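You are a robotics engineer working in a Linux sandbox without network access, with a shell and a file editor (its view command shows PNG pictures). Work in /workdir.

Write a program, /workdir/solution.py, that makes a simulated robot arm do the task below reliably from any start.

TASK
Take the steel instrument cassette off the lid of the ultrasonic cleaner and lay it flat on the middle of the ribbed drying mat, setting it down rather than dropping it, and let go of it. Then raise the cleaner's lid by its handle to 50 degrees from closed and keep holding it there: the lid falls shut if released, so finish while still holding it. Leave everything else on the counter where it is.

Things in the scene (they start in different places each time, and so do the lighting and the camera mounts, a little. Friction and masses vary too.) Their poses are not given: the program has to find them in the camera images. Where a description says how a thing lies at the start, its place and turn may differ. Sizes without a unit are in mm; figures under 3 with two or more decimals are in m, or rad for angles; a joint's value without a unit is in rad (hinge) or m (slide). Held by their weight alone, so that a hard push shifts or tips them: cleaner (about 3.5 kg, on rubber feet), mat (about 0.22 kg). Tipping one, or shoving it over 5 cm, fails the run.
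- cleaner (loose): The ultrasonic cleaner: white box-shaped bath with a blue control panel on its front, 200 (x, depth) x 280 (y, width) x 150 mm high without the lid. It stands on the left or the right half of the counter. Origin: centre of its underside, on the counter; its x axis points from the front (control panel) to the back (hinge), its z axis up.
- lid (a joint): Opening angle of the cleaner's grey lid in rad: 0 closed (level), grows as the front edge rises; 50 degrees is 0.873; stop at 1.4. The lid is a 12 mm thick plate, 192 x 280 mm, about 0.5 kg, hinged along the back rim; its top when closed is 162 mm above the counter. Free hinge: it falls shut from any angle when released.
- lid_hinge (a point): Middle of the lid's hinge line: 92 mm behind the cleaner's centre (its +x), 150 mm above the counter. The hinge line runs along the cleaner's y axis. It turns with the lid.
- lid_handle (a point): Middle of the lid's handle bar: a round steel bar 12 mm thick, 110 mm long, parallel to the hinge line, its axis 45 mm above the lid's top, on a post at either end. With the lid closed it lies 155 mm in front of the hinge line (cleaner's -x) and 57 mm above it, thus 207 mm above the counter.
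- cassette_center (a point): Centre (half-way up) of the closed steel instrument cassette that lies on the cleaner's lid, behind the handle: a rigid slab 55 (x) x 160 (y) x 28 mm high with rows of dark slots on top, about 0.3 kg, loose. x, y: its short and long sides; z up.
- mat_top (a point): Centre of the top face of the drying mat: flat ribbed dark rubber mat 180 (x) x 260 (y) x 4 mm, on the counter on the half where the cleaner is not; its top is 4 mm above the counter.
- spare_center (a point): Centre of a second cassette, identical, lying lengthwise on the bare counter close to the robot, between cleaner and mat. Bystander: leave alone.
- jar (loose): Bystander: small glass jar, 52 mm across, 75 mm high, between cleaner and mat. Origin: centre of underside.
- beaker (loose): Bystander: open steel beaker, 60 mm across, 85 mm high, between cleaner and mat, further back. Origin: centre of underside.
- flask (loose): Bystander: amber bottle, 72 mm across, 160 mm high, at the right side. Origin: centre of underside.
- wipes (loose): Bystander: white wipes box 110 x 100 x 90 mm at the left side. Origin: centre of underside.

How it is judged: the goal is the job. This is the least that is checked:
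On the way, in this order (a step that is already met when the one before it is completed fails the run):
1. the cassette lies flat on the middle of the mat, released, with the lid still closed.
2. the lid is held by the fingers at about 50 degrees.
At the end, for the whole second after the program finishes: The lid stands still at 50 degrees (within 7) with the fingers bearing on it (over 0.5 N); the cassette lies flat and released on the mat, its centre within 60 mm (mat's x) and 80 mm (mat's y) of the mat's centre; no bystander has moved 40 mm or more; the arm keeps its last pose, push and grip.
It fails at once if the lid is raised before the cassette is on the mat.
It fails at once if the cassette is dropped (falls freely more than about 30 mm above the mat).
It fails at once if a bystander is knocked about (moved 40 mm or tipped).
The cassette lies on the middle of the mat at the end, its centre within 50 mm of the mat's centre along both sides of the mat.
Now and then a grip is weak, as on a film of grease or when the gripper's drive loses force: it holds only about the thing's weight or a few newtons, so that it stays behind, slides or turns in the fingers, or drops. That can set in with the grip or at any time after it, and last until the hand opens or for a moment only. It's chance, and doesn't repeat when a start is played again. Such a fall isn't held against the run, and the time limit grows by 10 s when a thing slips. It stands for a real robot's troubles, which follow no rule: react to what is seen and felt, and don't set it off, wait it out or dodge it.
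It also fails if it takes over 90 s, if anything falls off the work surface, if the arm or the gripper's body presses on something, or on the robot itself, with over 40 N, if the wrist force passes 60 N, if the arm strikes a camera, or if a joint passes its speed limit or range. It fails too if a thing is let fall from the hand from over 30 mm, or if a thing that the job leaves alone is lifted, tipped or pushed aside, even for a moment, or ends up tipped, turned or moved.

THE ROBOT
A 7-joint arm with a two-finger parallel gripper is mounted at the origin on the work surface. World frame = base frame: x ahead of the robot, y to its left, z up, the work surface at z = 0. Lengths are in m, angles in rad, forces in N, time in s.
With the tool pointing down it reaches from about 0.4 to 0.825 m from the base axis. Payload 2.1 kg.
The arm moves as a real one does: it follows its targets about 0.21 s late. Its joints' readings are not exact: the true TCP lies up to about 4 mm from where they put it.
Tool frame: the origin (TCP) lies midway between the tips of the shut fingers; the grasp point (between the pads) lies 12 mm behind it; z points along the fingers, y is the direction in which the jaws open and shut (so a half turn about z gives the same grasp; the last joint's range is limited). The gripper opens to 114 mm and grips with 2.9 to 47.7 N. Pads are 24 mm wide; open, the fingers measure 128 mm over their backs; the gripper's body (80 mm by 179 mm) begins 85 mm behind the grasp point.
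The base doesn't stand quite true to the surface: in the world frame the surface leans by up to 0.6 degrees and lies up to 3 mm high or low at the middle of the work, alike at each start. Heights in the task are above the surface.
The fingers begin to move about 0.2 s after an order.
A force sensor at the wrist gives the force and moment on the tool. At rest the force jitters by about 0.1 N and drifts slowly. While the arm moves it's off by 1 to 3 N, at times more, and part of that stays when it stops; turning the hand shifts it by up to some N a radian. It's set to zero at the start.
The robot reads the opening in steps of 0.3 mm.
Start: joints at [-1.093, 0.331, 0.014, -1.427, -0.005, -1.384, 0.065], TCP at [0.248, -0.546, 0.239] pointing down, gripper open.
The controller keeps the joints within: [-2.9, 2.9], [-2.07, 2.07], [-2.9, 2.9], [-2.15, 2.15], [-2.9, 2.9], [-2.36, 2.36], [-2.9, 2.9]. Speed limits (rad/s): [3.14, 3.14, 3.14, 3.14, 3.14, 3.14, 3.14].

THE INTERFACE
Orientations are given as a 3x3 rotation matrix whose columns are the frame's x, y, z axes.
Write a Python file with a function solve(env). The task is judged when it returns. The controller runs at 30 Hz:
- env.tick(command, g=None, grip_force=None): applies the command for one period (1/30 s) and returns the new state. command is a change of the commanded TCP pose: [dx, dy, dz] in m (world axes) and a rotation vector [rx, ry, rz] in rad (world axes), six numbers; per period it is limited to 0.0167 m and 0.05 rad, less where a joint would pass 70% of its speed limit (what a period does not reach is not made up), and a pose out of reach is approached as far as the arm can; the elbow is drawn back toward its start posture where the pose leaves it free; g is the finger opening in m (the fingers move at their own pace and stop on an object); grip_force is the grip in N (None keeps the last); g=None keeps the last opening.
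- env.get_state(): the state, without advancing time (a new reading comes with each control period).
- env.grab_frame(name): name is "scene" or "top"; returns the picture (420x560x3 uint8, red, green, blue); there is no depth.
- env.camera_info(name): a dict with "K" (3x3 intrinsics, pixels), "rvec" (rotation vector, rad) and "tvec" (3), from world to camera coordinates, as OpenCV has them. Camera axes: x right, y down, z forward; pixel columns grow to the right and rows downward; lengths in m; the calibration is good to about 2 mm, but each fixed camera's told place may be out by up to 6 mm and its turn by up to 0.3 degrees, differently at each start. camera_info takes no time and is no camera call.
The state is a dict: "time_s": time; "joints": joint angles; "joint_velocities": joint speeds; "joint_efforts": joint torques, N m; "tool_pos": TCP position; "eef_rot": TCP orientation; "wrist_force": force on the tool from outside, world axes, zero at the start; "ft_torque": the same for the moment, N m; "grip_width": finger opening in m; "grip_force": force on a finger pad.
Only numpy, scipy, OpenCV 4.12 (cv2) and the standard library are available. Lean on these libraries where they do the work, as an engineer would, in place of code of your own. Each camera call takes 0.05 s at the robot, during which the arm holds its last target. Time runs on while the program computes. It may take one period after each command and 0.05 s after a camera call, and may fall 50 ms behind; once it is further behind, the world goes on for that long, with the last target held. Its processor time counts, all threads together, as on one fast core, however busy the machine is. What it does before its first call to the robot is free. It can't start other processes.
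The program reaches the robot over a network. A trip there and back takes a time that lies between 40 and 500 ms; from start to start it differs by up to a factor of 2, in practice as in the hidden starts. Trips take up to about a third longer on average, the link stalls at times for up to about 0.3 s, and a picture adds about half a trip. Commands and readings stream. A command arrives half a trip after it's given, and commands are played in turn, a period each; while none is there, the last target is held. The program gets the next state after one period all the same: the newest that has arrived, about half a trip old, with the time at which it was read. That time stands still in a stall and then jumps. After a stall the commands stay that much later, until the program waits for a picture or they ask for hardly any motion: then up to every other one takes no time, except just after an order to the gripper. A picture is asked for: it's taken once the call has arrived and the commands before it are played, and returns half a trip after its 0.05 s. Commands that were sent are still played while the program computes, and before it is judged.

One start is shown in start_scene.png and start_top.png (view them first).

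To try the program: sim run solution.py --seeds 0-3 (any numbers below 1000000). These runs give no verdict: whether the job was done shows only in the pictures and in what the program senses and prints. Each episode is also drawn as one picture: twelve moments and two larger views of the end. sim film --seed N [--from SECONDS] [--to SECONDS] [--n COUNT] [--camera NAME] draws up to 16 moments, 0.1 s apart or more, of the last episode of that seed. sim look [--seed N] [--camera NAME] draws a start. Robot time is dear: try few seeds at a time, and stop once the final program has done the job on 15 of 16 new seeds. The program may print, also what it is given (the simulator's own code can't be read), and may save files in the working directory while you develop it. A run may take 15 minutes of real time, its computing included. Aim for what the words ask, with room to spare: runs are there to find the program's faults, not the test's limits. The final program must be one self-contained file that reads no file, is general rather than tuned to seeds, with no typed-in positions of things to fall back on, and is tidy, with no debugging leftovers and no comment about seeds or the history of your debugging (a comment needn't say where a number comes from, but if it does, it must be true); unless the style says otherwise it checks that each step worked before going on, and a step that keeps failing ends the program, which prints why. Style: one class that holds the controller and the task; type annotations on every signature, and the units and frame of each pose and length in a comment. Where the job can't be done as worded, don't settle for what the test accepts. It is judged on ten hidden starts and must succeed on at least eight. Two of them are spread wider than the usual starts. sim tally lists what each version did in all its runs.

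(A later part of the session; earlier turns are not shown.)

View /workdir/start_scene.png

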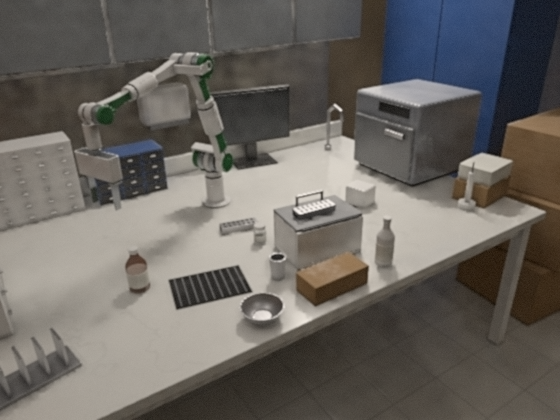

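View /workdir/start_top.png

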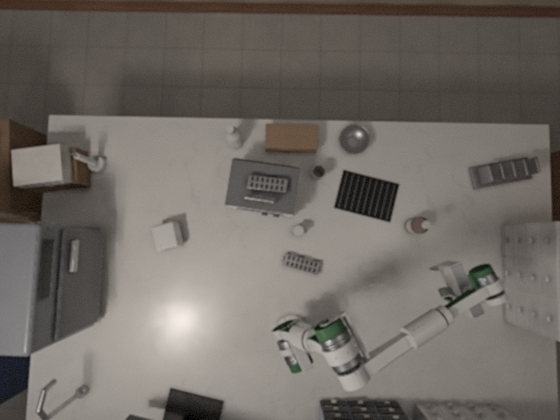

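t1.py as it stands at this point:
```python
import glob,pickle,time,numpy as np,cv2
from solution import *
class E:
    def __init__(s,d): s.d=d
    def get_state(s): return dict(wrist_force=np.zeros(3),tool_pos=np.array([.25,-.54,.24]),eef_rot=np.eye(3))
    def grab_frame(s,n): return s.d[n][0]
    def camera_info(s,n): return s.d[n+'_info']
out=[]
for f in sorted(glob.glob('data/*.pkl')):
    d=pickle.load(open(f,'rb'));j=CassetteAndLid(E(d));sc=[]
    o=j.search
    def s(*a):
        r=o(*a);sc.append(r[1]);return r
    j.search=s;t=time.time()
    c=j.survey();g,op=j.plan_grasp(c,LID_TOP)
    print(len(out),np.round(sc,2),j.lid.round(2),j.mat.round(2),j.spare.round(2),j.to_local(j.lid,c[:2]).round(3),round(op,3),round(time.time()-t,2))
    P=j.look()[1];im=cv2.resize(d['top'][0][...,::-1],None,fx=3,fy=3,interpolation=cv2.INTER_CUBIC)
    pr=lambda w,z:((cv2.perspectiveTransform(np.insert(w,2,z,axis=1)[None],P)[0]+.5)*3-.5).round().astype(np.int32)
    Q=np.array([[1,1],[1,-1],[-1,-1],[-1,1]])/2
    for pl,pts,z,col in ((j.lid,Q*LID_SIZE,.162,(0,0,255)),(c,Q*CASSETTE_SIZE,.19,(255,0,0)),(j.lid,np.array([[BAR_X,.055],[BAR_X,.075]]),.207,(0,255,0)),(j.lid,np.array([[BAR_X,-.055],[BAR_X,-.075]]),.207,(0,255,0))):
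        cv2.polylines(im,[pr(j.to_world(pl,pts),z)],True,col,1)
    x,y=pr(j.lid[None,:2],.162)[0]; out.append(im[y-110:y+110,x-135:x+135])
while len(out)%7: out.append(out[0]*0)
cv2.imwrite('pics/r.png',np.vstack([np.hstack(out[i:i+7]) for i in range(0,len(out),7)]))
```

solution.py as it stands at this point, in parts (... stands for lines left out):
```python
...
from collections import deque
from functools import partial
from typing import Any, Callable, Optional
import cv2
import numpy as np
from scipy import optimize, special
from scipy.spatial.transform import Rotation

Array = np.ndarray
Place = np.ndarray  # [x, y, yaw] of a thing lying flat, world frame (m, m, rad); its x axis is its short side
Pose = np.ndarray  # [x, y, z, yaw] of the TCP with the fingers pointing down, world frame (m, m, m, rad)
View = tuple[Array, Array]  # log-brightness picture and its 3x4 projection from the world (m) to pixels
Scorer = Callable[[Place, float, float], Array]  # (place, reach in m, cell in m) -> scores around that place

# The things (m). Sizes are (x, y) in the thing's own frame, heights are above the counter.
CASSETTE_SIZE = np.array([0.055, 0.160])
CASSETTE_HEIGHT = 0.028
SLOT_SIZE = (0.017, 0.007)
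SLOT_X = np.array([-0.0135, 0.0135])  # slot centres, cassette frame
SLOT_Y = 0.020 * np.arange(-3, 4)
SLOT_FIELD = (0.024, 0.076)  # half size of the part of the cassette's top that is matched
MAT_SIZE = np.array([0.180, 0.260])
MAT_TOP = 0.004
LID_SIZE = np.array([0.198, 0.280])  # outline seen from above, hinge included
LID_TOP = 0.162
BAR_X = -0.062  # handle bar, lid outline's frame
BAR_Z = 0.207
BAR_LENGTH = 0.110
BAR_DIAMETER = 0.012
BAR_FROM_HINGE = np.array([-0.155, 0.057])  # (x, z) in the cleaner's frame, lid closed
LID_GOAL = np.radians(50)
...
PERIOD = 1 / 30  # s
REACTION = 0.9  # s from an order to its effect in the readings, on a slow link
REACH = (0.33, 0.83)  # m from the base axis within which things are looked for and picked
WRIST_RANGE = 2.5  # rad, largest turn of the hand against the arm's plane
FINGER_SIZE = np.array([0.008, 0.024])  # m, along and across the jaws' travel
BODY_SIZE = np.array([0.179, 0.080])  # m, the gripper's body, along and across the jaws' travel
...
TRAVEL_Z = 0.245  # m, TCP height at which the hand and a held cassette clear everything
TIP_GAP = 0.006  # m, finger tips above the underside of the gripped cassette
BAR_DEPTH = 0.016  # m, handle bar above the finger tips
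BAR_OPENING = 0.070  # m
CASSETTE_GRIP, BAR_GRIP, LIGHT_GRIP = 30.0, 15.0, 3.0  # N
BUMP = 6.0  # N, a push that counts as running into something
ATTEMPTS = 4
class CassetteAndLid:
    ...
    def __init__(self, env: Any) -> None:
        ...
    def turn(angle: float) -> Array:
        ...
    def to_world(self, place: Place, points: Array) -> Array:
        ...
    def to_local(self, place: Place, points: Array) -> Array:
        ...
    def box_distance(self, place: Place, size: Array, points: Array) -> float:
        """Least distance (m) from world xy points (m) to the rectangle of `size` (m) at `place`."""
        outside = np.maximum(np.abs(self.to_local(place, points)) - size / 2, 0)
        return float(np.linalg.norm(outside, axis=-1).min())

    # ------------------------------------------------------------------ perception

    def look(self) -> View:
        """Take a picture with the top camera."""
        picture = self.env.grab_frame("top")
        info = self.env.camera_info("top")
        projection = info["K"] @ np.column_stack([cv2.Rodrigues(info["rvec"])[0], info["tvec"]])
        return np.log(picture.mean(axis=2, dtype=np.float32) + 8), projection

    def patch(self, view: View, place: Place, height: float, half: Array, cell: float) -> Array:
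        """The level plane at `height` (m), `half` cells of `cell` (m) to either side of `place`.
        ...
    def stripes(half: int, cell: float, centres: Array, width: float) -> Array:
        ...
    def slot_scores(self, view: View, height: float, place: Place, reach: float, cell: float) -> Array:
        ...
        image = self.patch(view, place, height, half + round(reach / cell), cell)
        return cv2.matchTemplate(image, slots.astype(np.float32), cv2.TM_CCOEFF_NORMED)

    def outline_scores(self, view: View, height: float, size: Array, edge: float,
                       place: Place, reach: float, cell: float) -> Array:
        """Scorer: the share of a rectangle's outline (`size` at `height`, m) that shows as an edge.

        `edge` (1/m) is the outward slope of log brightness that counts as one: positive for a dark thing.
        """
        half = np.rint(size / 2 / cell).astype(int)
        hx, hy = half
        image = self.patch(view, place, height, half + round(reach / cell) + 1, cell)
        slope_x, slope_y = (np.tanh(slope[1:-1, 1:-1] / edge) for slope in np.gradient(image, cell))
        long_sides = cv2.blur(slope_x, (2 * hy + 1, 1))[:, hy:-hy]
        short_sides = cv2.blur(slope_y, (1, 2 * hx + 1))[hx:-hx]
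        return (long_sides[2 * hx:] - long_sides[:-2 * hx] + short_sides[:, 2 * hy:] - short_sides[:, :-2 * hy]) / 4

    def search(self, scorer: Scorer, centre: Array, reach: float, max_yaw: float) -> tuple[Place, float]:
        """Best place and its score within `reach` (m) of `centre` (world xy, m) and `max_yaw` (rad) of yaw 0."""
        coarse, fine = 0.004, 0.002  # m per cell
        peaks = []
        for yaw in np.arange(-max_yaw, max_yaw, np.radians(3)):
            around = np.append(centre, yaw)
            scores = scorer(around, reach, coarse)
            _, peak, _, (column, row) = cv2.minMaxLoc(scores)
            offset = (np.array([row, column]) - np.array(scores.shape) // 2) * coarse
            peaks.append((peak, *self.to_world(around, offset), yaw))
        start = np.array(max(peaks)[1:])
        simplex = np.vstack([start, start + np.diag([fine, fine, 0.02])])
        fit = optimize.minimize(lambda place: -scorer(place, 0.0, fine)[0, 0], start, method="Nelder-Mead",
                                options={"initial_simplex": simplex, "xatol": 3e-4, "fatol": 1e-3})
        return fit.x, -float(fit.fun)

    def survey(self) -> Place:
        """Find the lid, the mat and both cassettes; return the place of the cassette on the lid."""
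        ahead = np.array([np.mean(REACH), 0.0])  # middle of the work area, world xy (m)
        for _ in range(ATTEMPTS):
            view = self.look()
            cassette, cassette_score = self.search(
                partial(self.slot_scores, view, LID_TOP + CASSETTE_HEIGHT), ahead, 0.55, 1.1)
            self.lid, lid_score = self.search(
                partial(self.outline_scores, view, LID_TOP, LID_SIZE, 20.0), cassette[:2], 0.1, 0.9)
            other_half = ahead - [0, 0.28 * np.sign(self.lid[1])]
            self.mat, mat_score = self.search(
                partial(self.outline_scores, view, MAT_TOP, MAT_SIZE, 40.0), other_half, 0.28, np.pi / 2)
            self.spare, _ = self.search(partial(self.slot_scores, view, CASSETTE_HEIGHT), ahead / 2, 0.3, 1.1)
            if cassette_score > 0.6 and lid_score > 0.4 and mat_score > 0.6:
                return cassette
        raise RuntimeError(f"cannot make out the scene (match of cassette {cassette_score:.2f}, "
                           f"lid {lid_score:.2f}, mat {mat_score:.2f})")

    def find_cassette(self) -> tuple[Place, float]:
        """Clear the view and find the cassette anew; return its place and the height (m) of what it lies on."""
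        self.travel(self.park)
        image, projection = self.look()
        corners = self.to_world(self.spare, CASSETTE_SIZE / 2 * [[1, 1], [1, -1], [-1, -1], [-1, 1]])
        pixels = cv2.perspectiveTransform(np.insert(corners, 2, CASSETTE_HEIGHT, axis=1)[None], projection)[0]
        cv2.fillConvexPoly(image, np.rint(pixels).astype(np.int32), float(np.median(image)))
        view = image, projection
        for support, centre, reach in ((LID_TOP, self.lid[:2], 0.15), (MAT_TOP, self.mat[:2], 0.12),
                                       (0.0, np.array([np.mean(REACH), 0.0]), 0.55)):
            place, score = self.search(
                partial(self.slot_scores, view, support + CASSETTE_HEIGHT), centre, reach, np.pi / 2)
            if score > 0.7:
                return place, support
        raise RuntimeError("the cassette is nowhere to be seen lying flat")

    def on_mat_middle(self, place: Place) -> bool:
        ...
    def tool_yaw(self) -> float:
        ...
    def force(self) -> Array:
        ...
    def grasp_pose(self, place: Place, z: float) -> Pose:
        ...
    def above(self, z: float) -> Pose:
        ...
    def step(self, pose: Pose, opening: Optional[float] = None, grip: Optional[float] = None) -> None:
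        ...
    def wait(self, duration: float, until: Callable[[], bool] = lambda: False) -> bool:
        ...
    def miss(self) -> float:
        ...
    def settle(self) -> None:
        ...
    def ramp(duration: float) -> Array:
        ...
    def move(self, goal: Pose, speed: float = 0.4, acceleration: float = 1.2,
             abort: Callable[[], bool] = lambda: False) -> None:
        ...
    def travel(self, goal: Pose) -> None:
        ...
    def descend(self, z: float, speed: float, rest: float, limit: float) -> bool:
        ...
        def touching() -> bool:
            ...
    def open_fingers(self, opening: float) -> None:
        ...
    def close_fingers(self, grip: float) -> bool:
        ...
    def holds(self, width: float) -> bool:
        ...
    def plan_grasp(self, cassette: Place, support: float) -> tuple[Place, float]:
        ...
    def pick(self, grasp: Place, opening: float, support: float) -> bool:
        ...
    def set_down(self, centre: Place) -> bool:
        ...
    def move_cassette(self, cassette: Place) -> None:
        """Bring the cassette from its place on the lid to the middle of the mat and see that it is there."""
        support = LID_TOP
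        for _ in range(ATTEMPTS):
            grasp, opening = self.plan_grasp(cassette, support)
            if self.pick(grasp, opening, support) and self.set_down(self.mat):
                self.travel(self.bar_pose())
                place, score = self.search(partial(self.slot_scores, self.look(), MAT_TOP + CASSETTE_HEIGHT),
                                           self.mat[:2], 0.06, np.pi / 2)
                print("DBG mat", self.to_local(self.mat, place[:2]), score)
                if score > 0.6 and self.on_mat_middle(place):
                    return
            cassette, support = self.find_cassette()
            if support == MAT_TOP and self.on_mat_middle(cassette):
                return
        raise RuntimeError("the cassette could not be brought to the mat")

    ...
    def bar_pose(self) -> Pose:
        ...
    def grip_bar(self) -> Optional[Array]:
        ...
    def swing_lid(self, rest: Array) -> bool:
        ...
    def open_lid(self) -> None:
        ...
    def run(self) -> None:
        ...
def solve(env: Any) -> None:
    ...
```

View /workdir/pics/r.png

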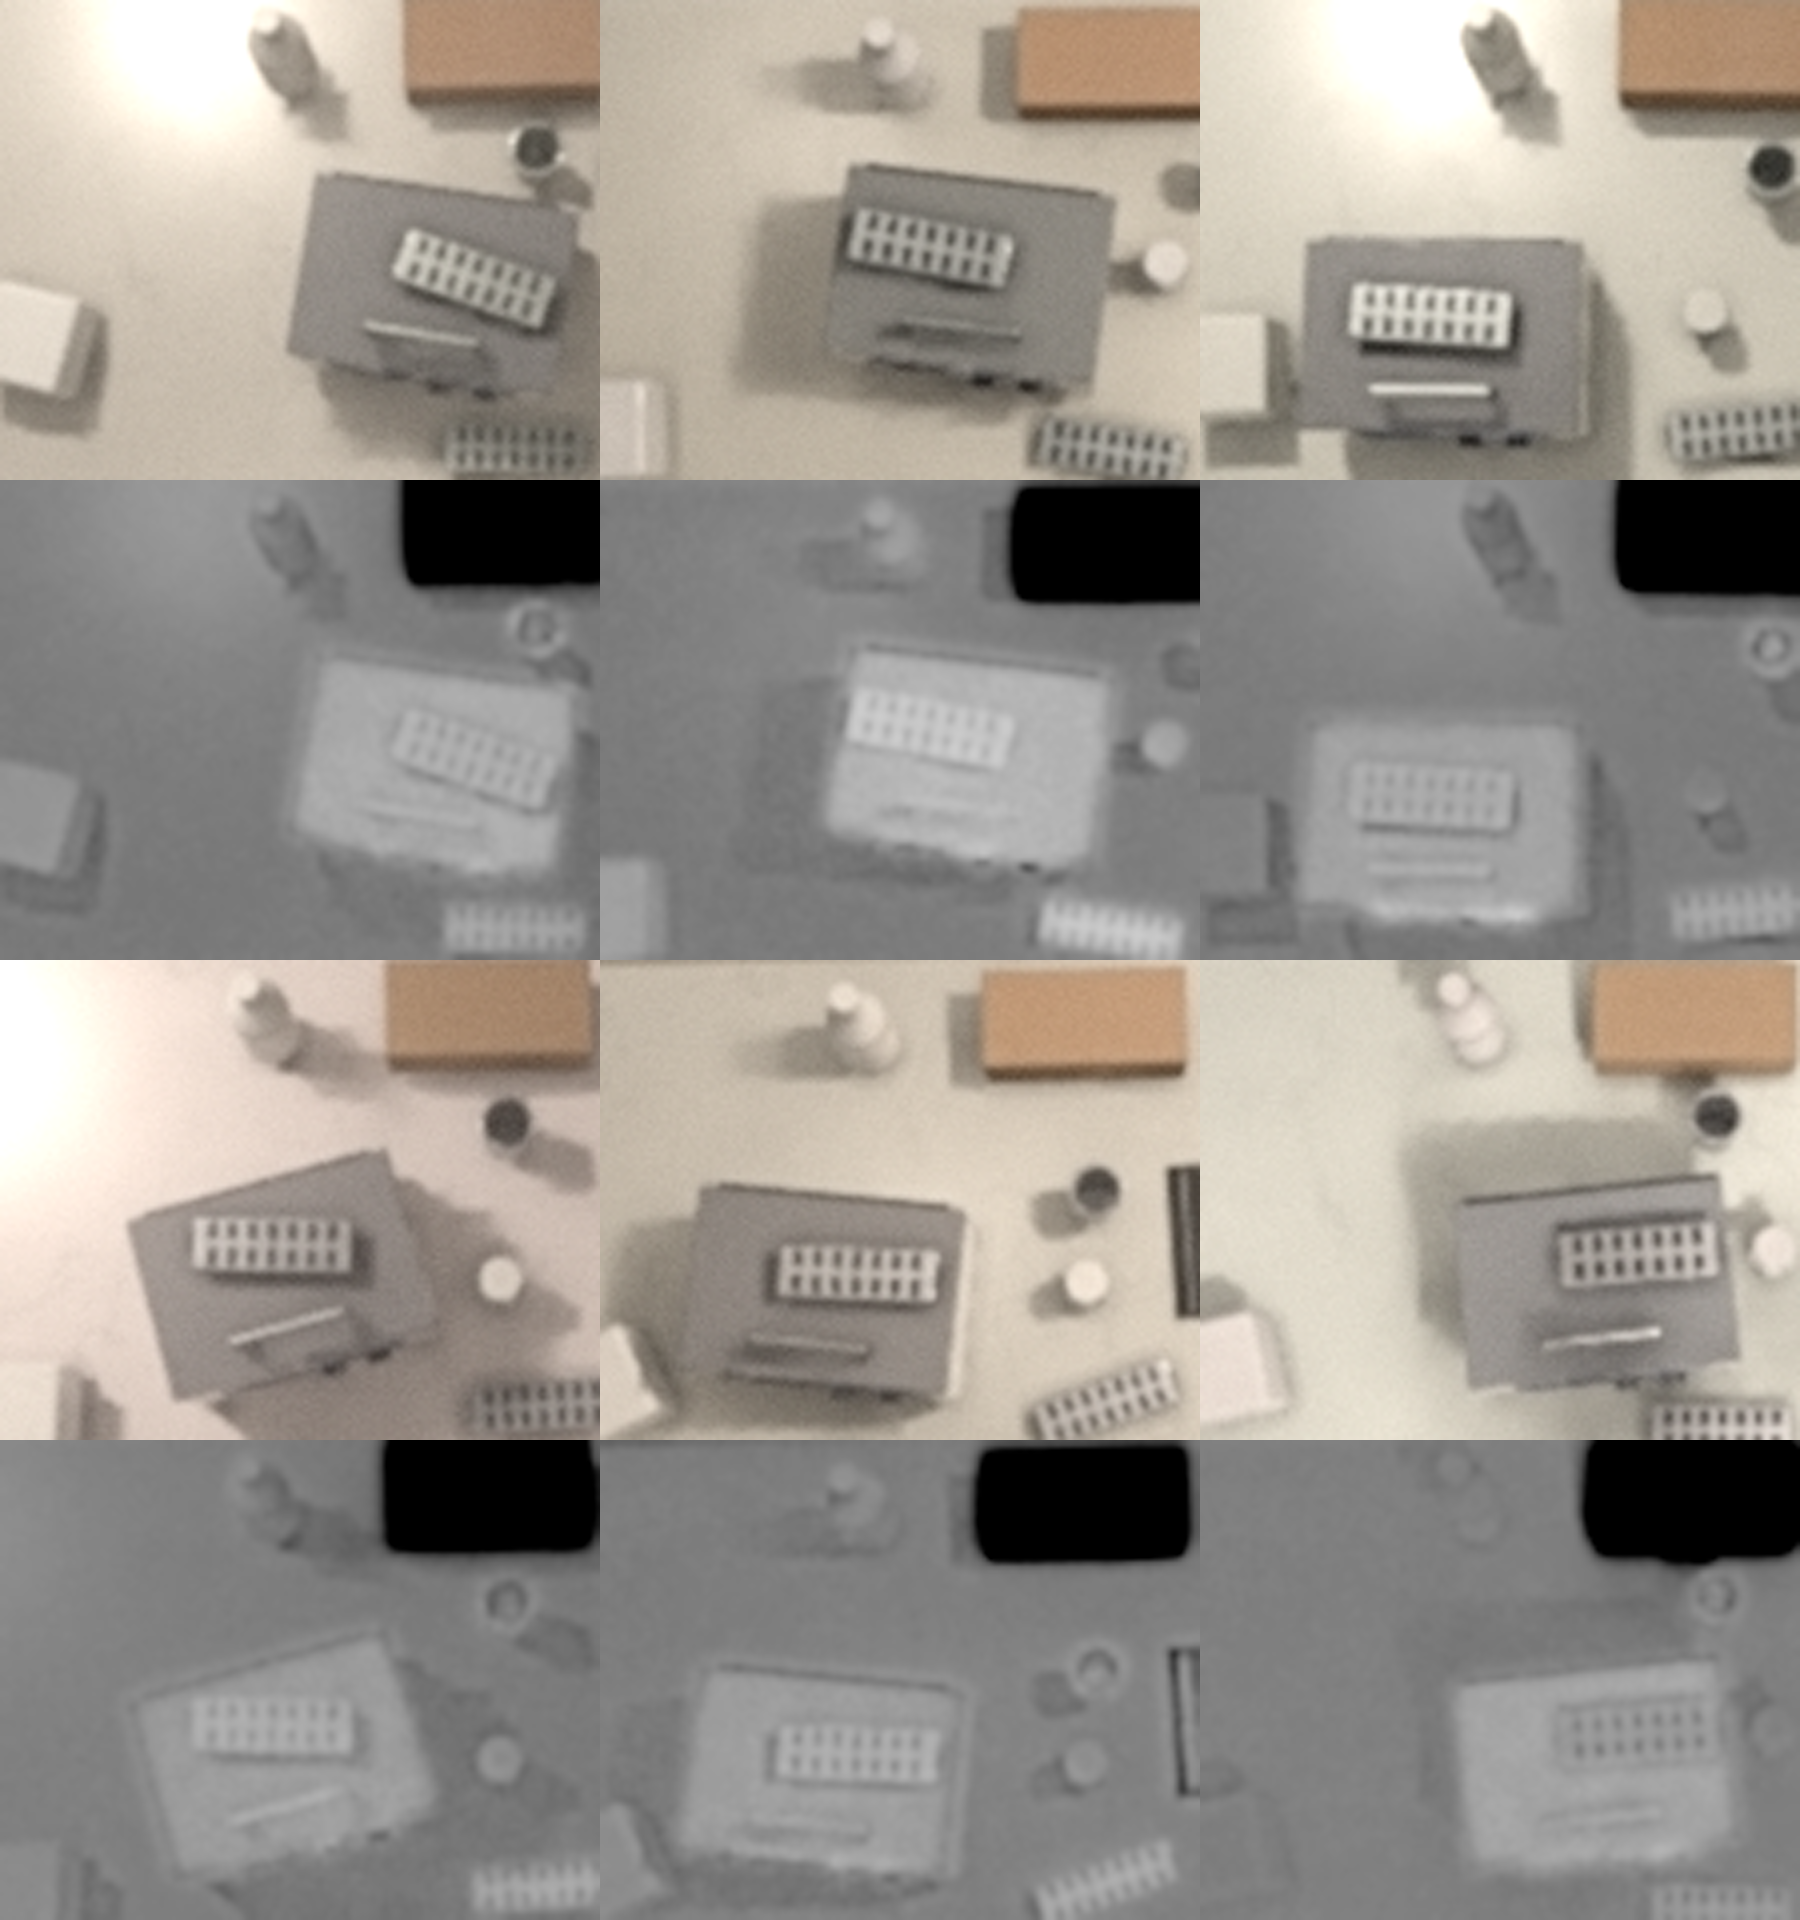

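```bash
cd /workdir; python3 - <<'E'
s=open('solution.py').read()
def R(a,b):
    global s
    assert s.count(a)==1,a
    s=s.replace(a,b)
R('''View = tuple[Array, Array]  # log-brightness picture and its 3x4 projection from the world (m) to pixels''','''View = tuple[Array, Array]  # one-channel picture and its 3x4 projection from the world (m) to pixels''')
R('''    def look(self) -> View:
        """Take a picture with the top camera."""
        picture = self.env.grab_frame("top")
''','''    def look(self) -> tuple[View, View]:
        """Take a picture with the top camera; return its log brightness and its warmth, log(red / blue)."""
        picture = self.env.grab_frame("top").astype(np.float32) + 8  # the offset calms the noise in dark parts
''')
R('''        return np.log(picture.mean(axis=2, dtype=np.float32) + 8), projection
''','''        warmth = cv2.GaussianBlur(np.log(picture[..., 0] / picture[..., 2]), (0, 0), 1.5)
        return (np.log(picture.mean(axis=2)), projection), (warmth, projection)
''')
R('''`edge` (1/m) is the outward slope of log brightness that counts as one: positive for a dark thing.''','''`edge` (1/m) is the outward rise of the picture's values that counts as one.''')
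R('''    def search(self''','''    def lid_scores(self, brightness: View, warmth: View, place: Place, reach: float, cell: float) -> Array:
        """Scorer: the closed lid, darker and bluer than the counter; the tint tells it from its shadow."""
        return (self.outline_scores(brightness, LID_TOP, LID_SIZE, 20.0, place, reach, cell)
                + self.outline_scores(warmth, LID_TOP, LID_SIZE, 1.5, place, reach, cell)) / 2

    def search(self''')
R('''            view = self.look()
''','''            view, warmth = self.look()
''')
R('''            self.lid, lid_score = self.search(
                partial(self.outline_scores, view, LID_TOP, LID_SIZE, 20.0), cassette[:2], 0.1, 0.9)
''','''            before_cassette = self.to_world(cassette, np.array([BAR_X / 2, 0.0]))
            self.lid, lid_score = self.search(partial(self.lid_scores, view, warmth), before_cassette, 0.08, 0.9)
''')
R("image, projection = self.look()","image, projection = self.look()[0]")
R("partial(self.slot_scores, self.look(), MAT","partial(self.slot_scores, self.look()[0], MAT")
open('solution.py','w').write(s)
E
sed -i 's/P=j.look()\[1\]/P=j.look()[0][1]/' t1.py
python3 - <<'E'
s=open('/workdir/t1.py').read()
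s=s.replace("    print(len(out)","""    b,w=j.look();bc=j.to_world(c,np.array([BAR_X/2,0]))
    ab=[o(partial(j.outline_scores,v,LID_TOP,LID_SIZE,e),bc,.08,.9) for v,e in ((b,20.),(w,1.5))]
    print(len(out),np.round(sc,2),*[((a[0]-j.lid)*1e3).round().astype(int).tolist()+[round(a[1],2)] for a in ab])
    if 0: print(len(out)""")
open('/workdir/t1.py','w').write(s)
E
python3 t1.py
```

View /workdir/pics/r.png

```text
0 [0.95 0.49 0.96 0.94] [1, 1, 6, 0.77] [-7, -10, -2, 0.51]
Traceback (most recent call last):
  File "/workdir/t1.py", line 15, in <module>
    c=j.survey();g,op=j.plan_grasp(c,LID_TOP)
  File "/workdir/solution.py", line 178, in survey
    raise RuntimeError(f"cannot make out the scene (match of cassette {cassette_score:.2f}, "
RuntimeError: cannot make out the scene (match of cassette 0.81, lid 0.40, mat 0.95)
```

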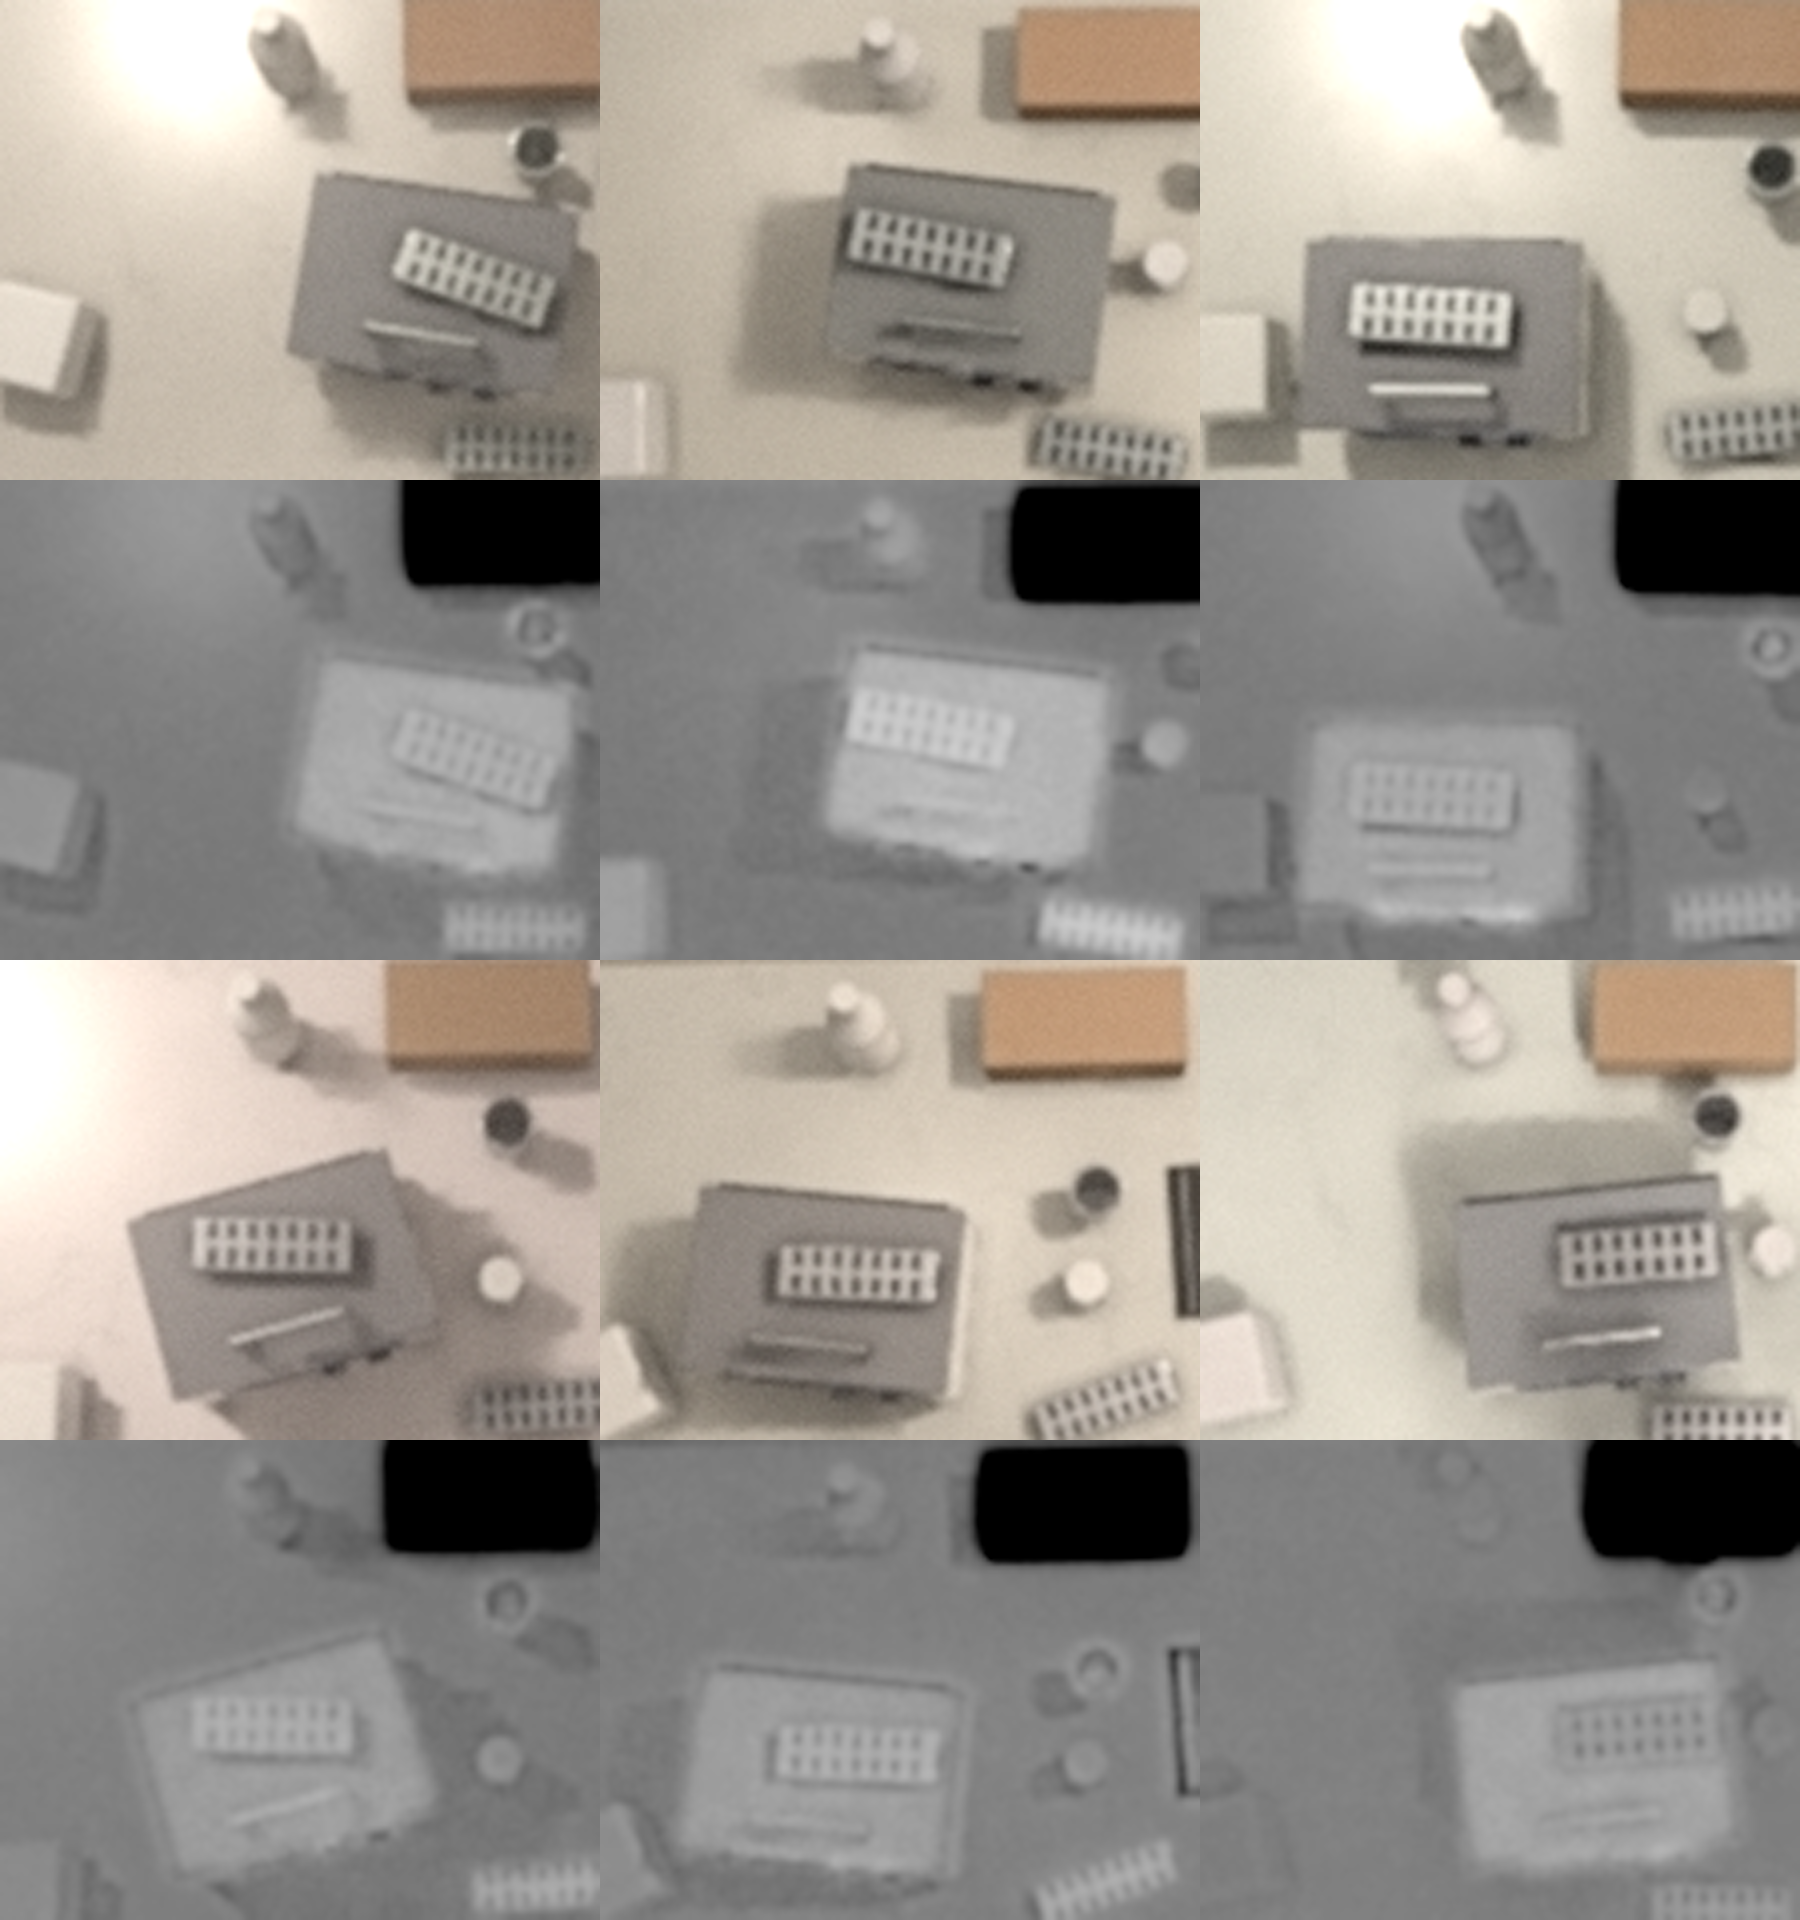

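```bash
cd /workdir; python3 - <<'E'
s=open('solution.py').read()
def R(a,b):
    global s
    assert s.count(a)==1,a
    s=s.replace(a,b)
R('''        warmth = cv2.GaussianBlur(np.log(picture[..., 0] / picture[..., 2]), (0, 0), 1.5)
''','''        warmth = cv2.GaussianBlur(np.log(picture[..., 0] / picture[..., 2]), (0, 0), 1.0)
''')
R('''        return (self.outline_scores(brightness, LID_TOP, LID_SIZE, 20.0, place, reach, cell)
                + self.outline_scores(warmth, LID_TOP, LID_SIZE, 1.5, place, reach, cell)) / 2
''','''        half = np.rint((LID_SIZE / 2 + 0.03) / cell).astype(int)
        lid = -np.outer(*(self.stripes(n, cell, np.zeros(1), side) for n, side in zip(half, LID_SIZE)))
        image = self.patch(warmth, place, LID_TOP, half + round(reach / cell), cell)
        image = np.clip(image, *np.percentile(image, [15, 85]).astype(np.float32))  # mutes colourful clutter
        tint = cv2.matchTemplate(image, lid.astype(np.float32), cv2.TM_CCOEFF_NORMED)
        return (tint + self.outline_scores(brightness, LID_TOP, LID_SIZE, 20.0, place, reach, cell)) / 2
''')
open('solution.py','w').write(s)
s=open('t1.py').read()
s=s.replace(",(w,1.5))",",)").replace("for a in ab])","for a in ab],round(time.time()-t,2))")
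open('t1.py','w').write(s)
E
python3 t1.py
```

View /workdir/pics/r.png

```text
0 [0.95 0.73 0.96 0.94] [0, 0, 2, 0.77] 0.58
1 [0.81 0.62 0.95 0.91] [3, -1, -22, 0.6] 0.54
2 [0.87 0.83 0.95 0.94] [0, 0, 0, 0.86] 0.67
3 [0.84 0.86 0.95 0.94] [1, 0, -3, 0.8] 0.51
4 [0.77 0.84 0.97 0.9 ] [0, 0, -3, 0.82] 0.62
5 [0.92 0.84 0.95 0.94] [3, 1, -3, 0.82] 0.54
6 [0.9  0.82 0.95 0.92] [1, -1, 2, 0.82] 0.64
7 [0.91 0.81 0.96 0.93] [0, 0, 0, 0.73] 0.54
8 [0.95 0.8  0.95 0.94] [0, 0, -2, 0.77] 0.53
9 [0.95 0.9  0.95 0.94] [0, 0, -1, 0.88] 0.56
10 [0.95 0.73 0.95 0.94] [1, 0, 0, 0.68] 0.54
11 [0.93 0.87 0.96 0.92] [0, 0, -1, 0.8] 0.58
12 [0.92 0.74 0.97 0.93] [0, -1, 1, 0.71] 0.52
13 [0.78 0.7  0.92 0.67] [0, 0, 0, 0.47] 0.57
14 [0.89 0.81 0.97 0.91] [0, 0, 0, 0.69] 0.48
15 [0.93 0.71 0.94 0.87] [0, 0, 2, 0.49] 0.59
16 [0.87 0.67 0.95 0.9 ] [-87, -53, -32, 0.54] 0.73
17 [0.92 0.76 0.95 0.89] [0, 0, 0, 0.79] 0.52
18 [0.91 0.68 0.97 0.94] [0, 0, -3, 0.82] 0.56
19 [0.81 0.65 0.92 0.75] [6, 2, 1, 0.44] 0.52
20 [0.92 0.81 0.96 0.92] [1, 0, 4, 0.71] 0.55
21 [0.92 0.87 0.96 0.85] [0, 0, 0, 0.87] 0.53
22 [0.88 0.82 0.94 0.81] [0, 0, 3, 0.73] 0.51
23 [0.9  0.75 0.97 0.94] [1, -1, -1, 0.63] 0.51
24 [0.88 0.77 0.94 0.94] [0, 0, 1, 0.69] 0.65
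25 [0.89 0.73 0.96 0.86] [0, 0, 1, 0.71] 0.54
26 [0.81 0.77 0.95 0.61] [0, 0, -3, 0.63] 0.69
27 [0.9  0.71 0.92 0.88] [0, 0, -3, 0.54] 0.51
28 [0.92 0.82 0.96 0.87] [0, 0, -2, 0.78] 0.49
29 [0.85 0.76 0.95 0.88] [0, 0, 0, 0.76] 0.56
30 [0.9  0.81 0.95 0.92] [0, 0, 2, 0.72] 0.51
31 [0.95 0.88 0.96 0.89] [0, 0, -2, 0.84] 0.45
32 [0.94 0.7  0.95 0.9 ] [9, 0, 2, 0.64] 0.57
33 [0.92 0.77 0.96 0.91] [1, 0, 13, 0.69] 0.56
34 [0.95 0.79 0.96 0.92] [0, 0, 0, 0.66] 0.51
35 [0.89 0.86 0.96 0.9 ] [0, 0, 2, 0.78] 0.49
36 [0.9  0.67 0.95 0.73] [0, 0, 0, 0.73] 0.5
37 [0.96 0.87 0.95 0.94] [0, -1, 1, 0.82] 0.5
38 [0.94 0.57 0.94 0.92] [0, 0, 0, 0.68] 0.54
39 [0.9  0.89 0.97 0.91] [2, 1, 7, 0.83] 0.52
40 [0.76 0.69 0.95 0.65] [0, 0, -1, 0.61] 0.49
41 [0.94 0.81 0.95 0.92] [0, 0, 1, 0.75] 0.48
42 [0.91 0.78 0.95 0.84] [1, 0, -1, 0.75] 0.53
43 [0.84 0.77 0.88 0.73] [1, 0, -3, 0.8] 0.54
44 [0.85 0.78 0.91 0.79] [0, 0, 0, 0.66] 0.5
45 [0.91 0.84 0.96 0.81] [2, 0, -1, 0.84] 0.52
46 [0.93 0.8  0.96 0.82] [0, 0, 1, 0.86] 0.5
47 [0.91 0.7  0.96 0.91] [0, 0, -3, 0.69] 0.5
48 [0.88 0.69 0.95 0.74] [1, 0, 2, 0.5] 0.56
49 [0.93 0.77 0.97 0.9 ] [0, 0, 1, 0.82] 0.5
50 [0.94 0.8  0.96 0.93] [0, 0, -1, 0.7] 0.5
51 [0.87 0.75 0.96 0.91] [2, 0, -3, 0.74] 0.49
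```

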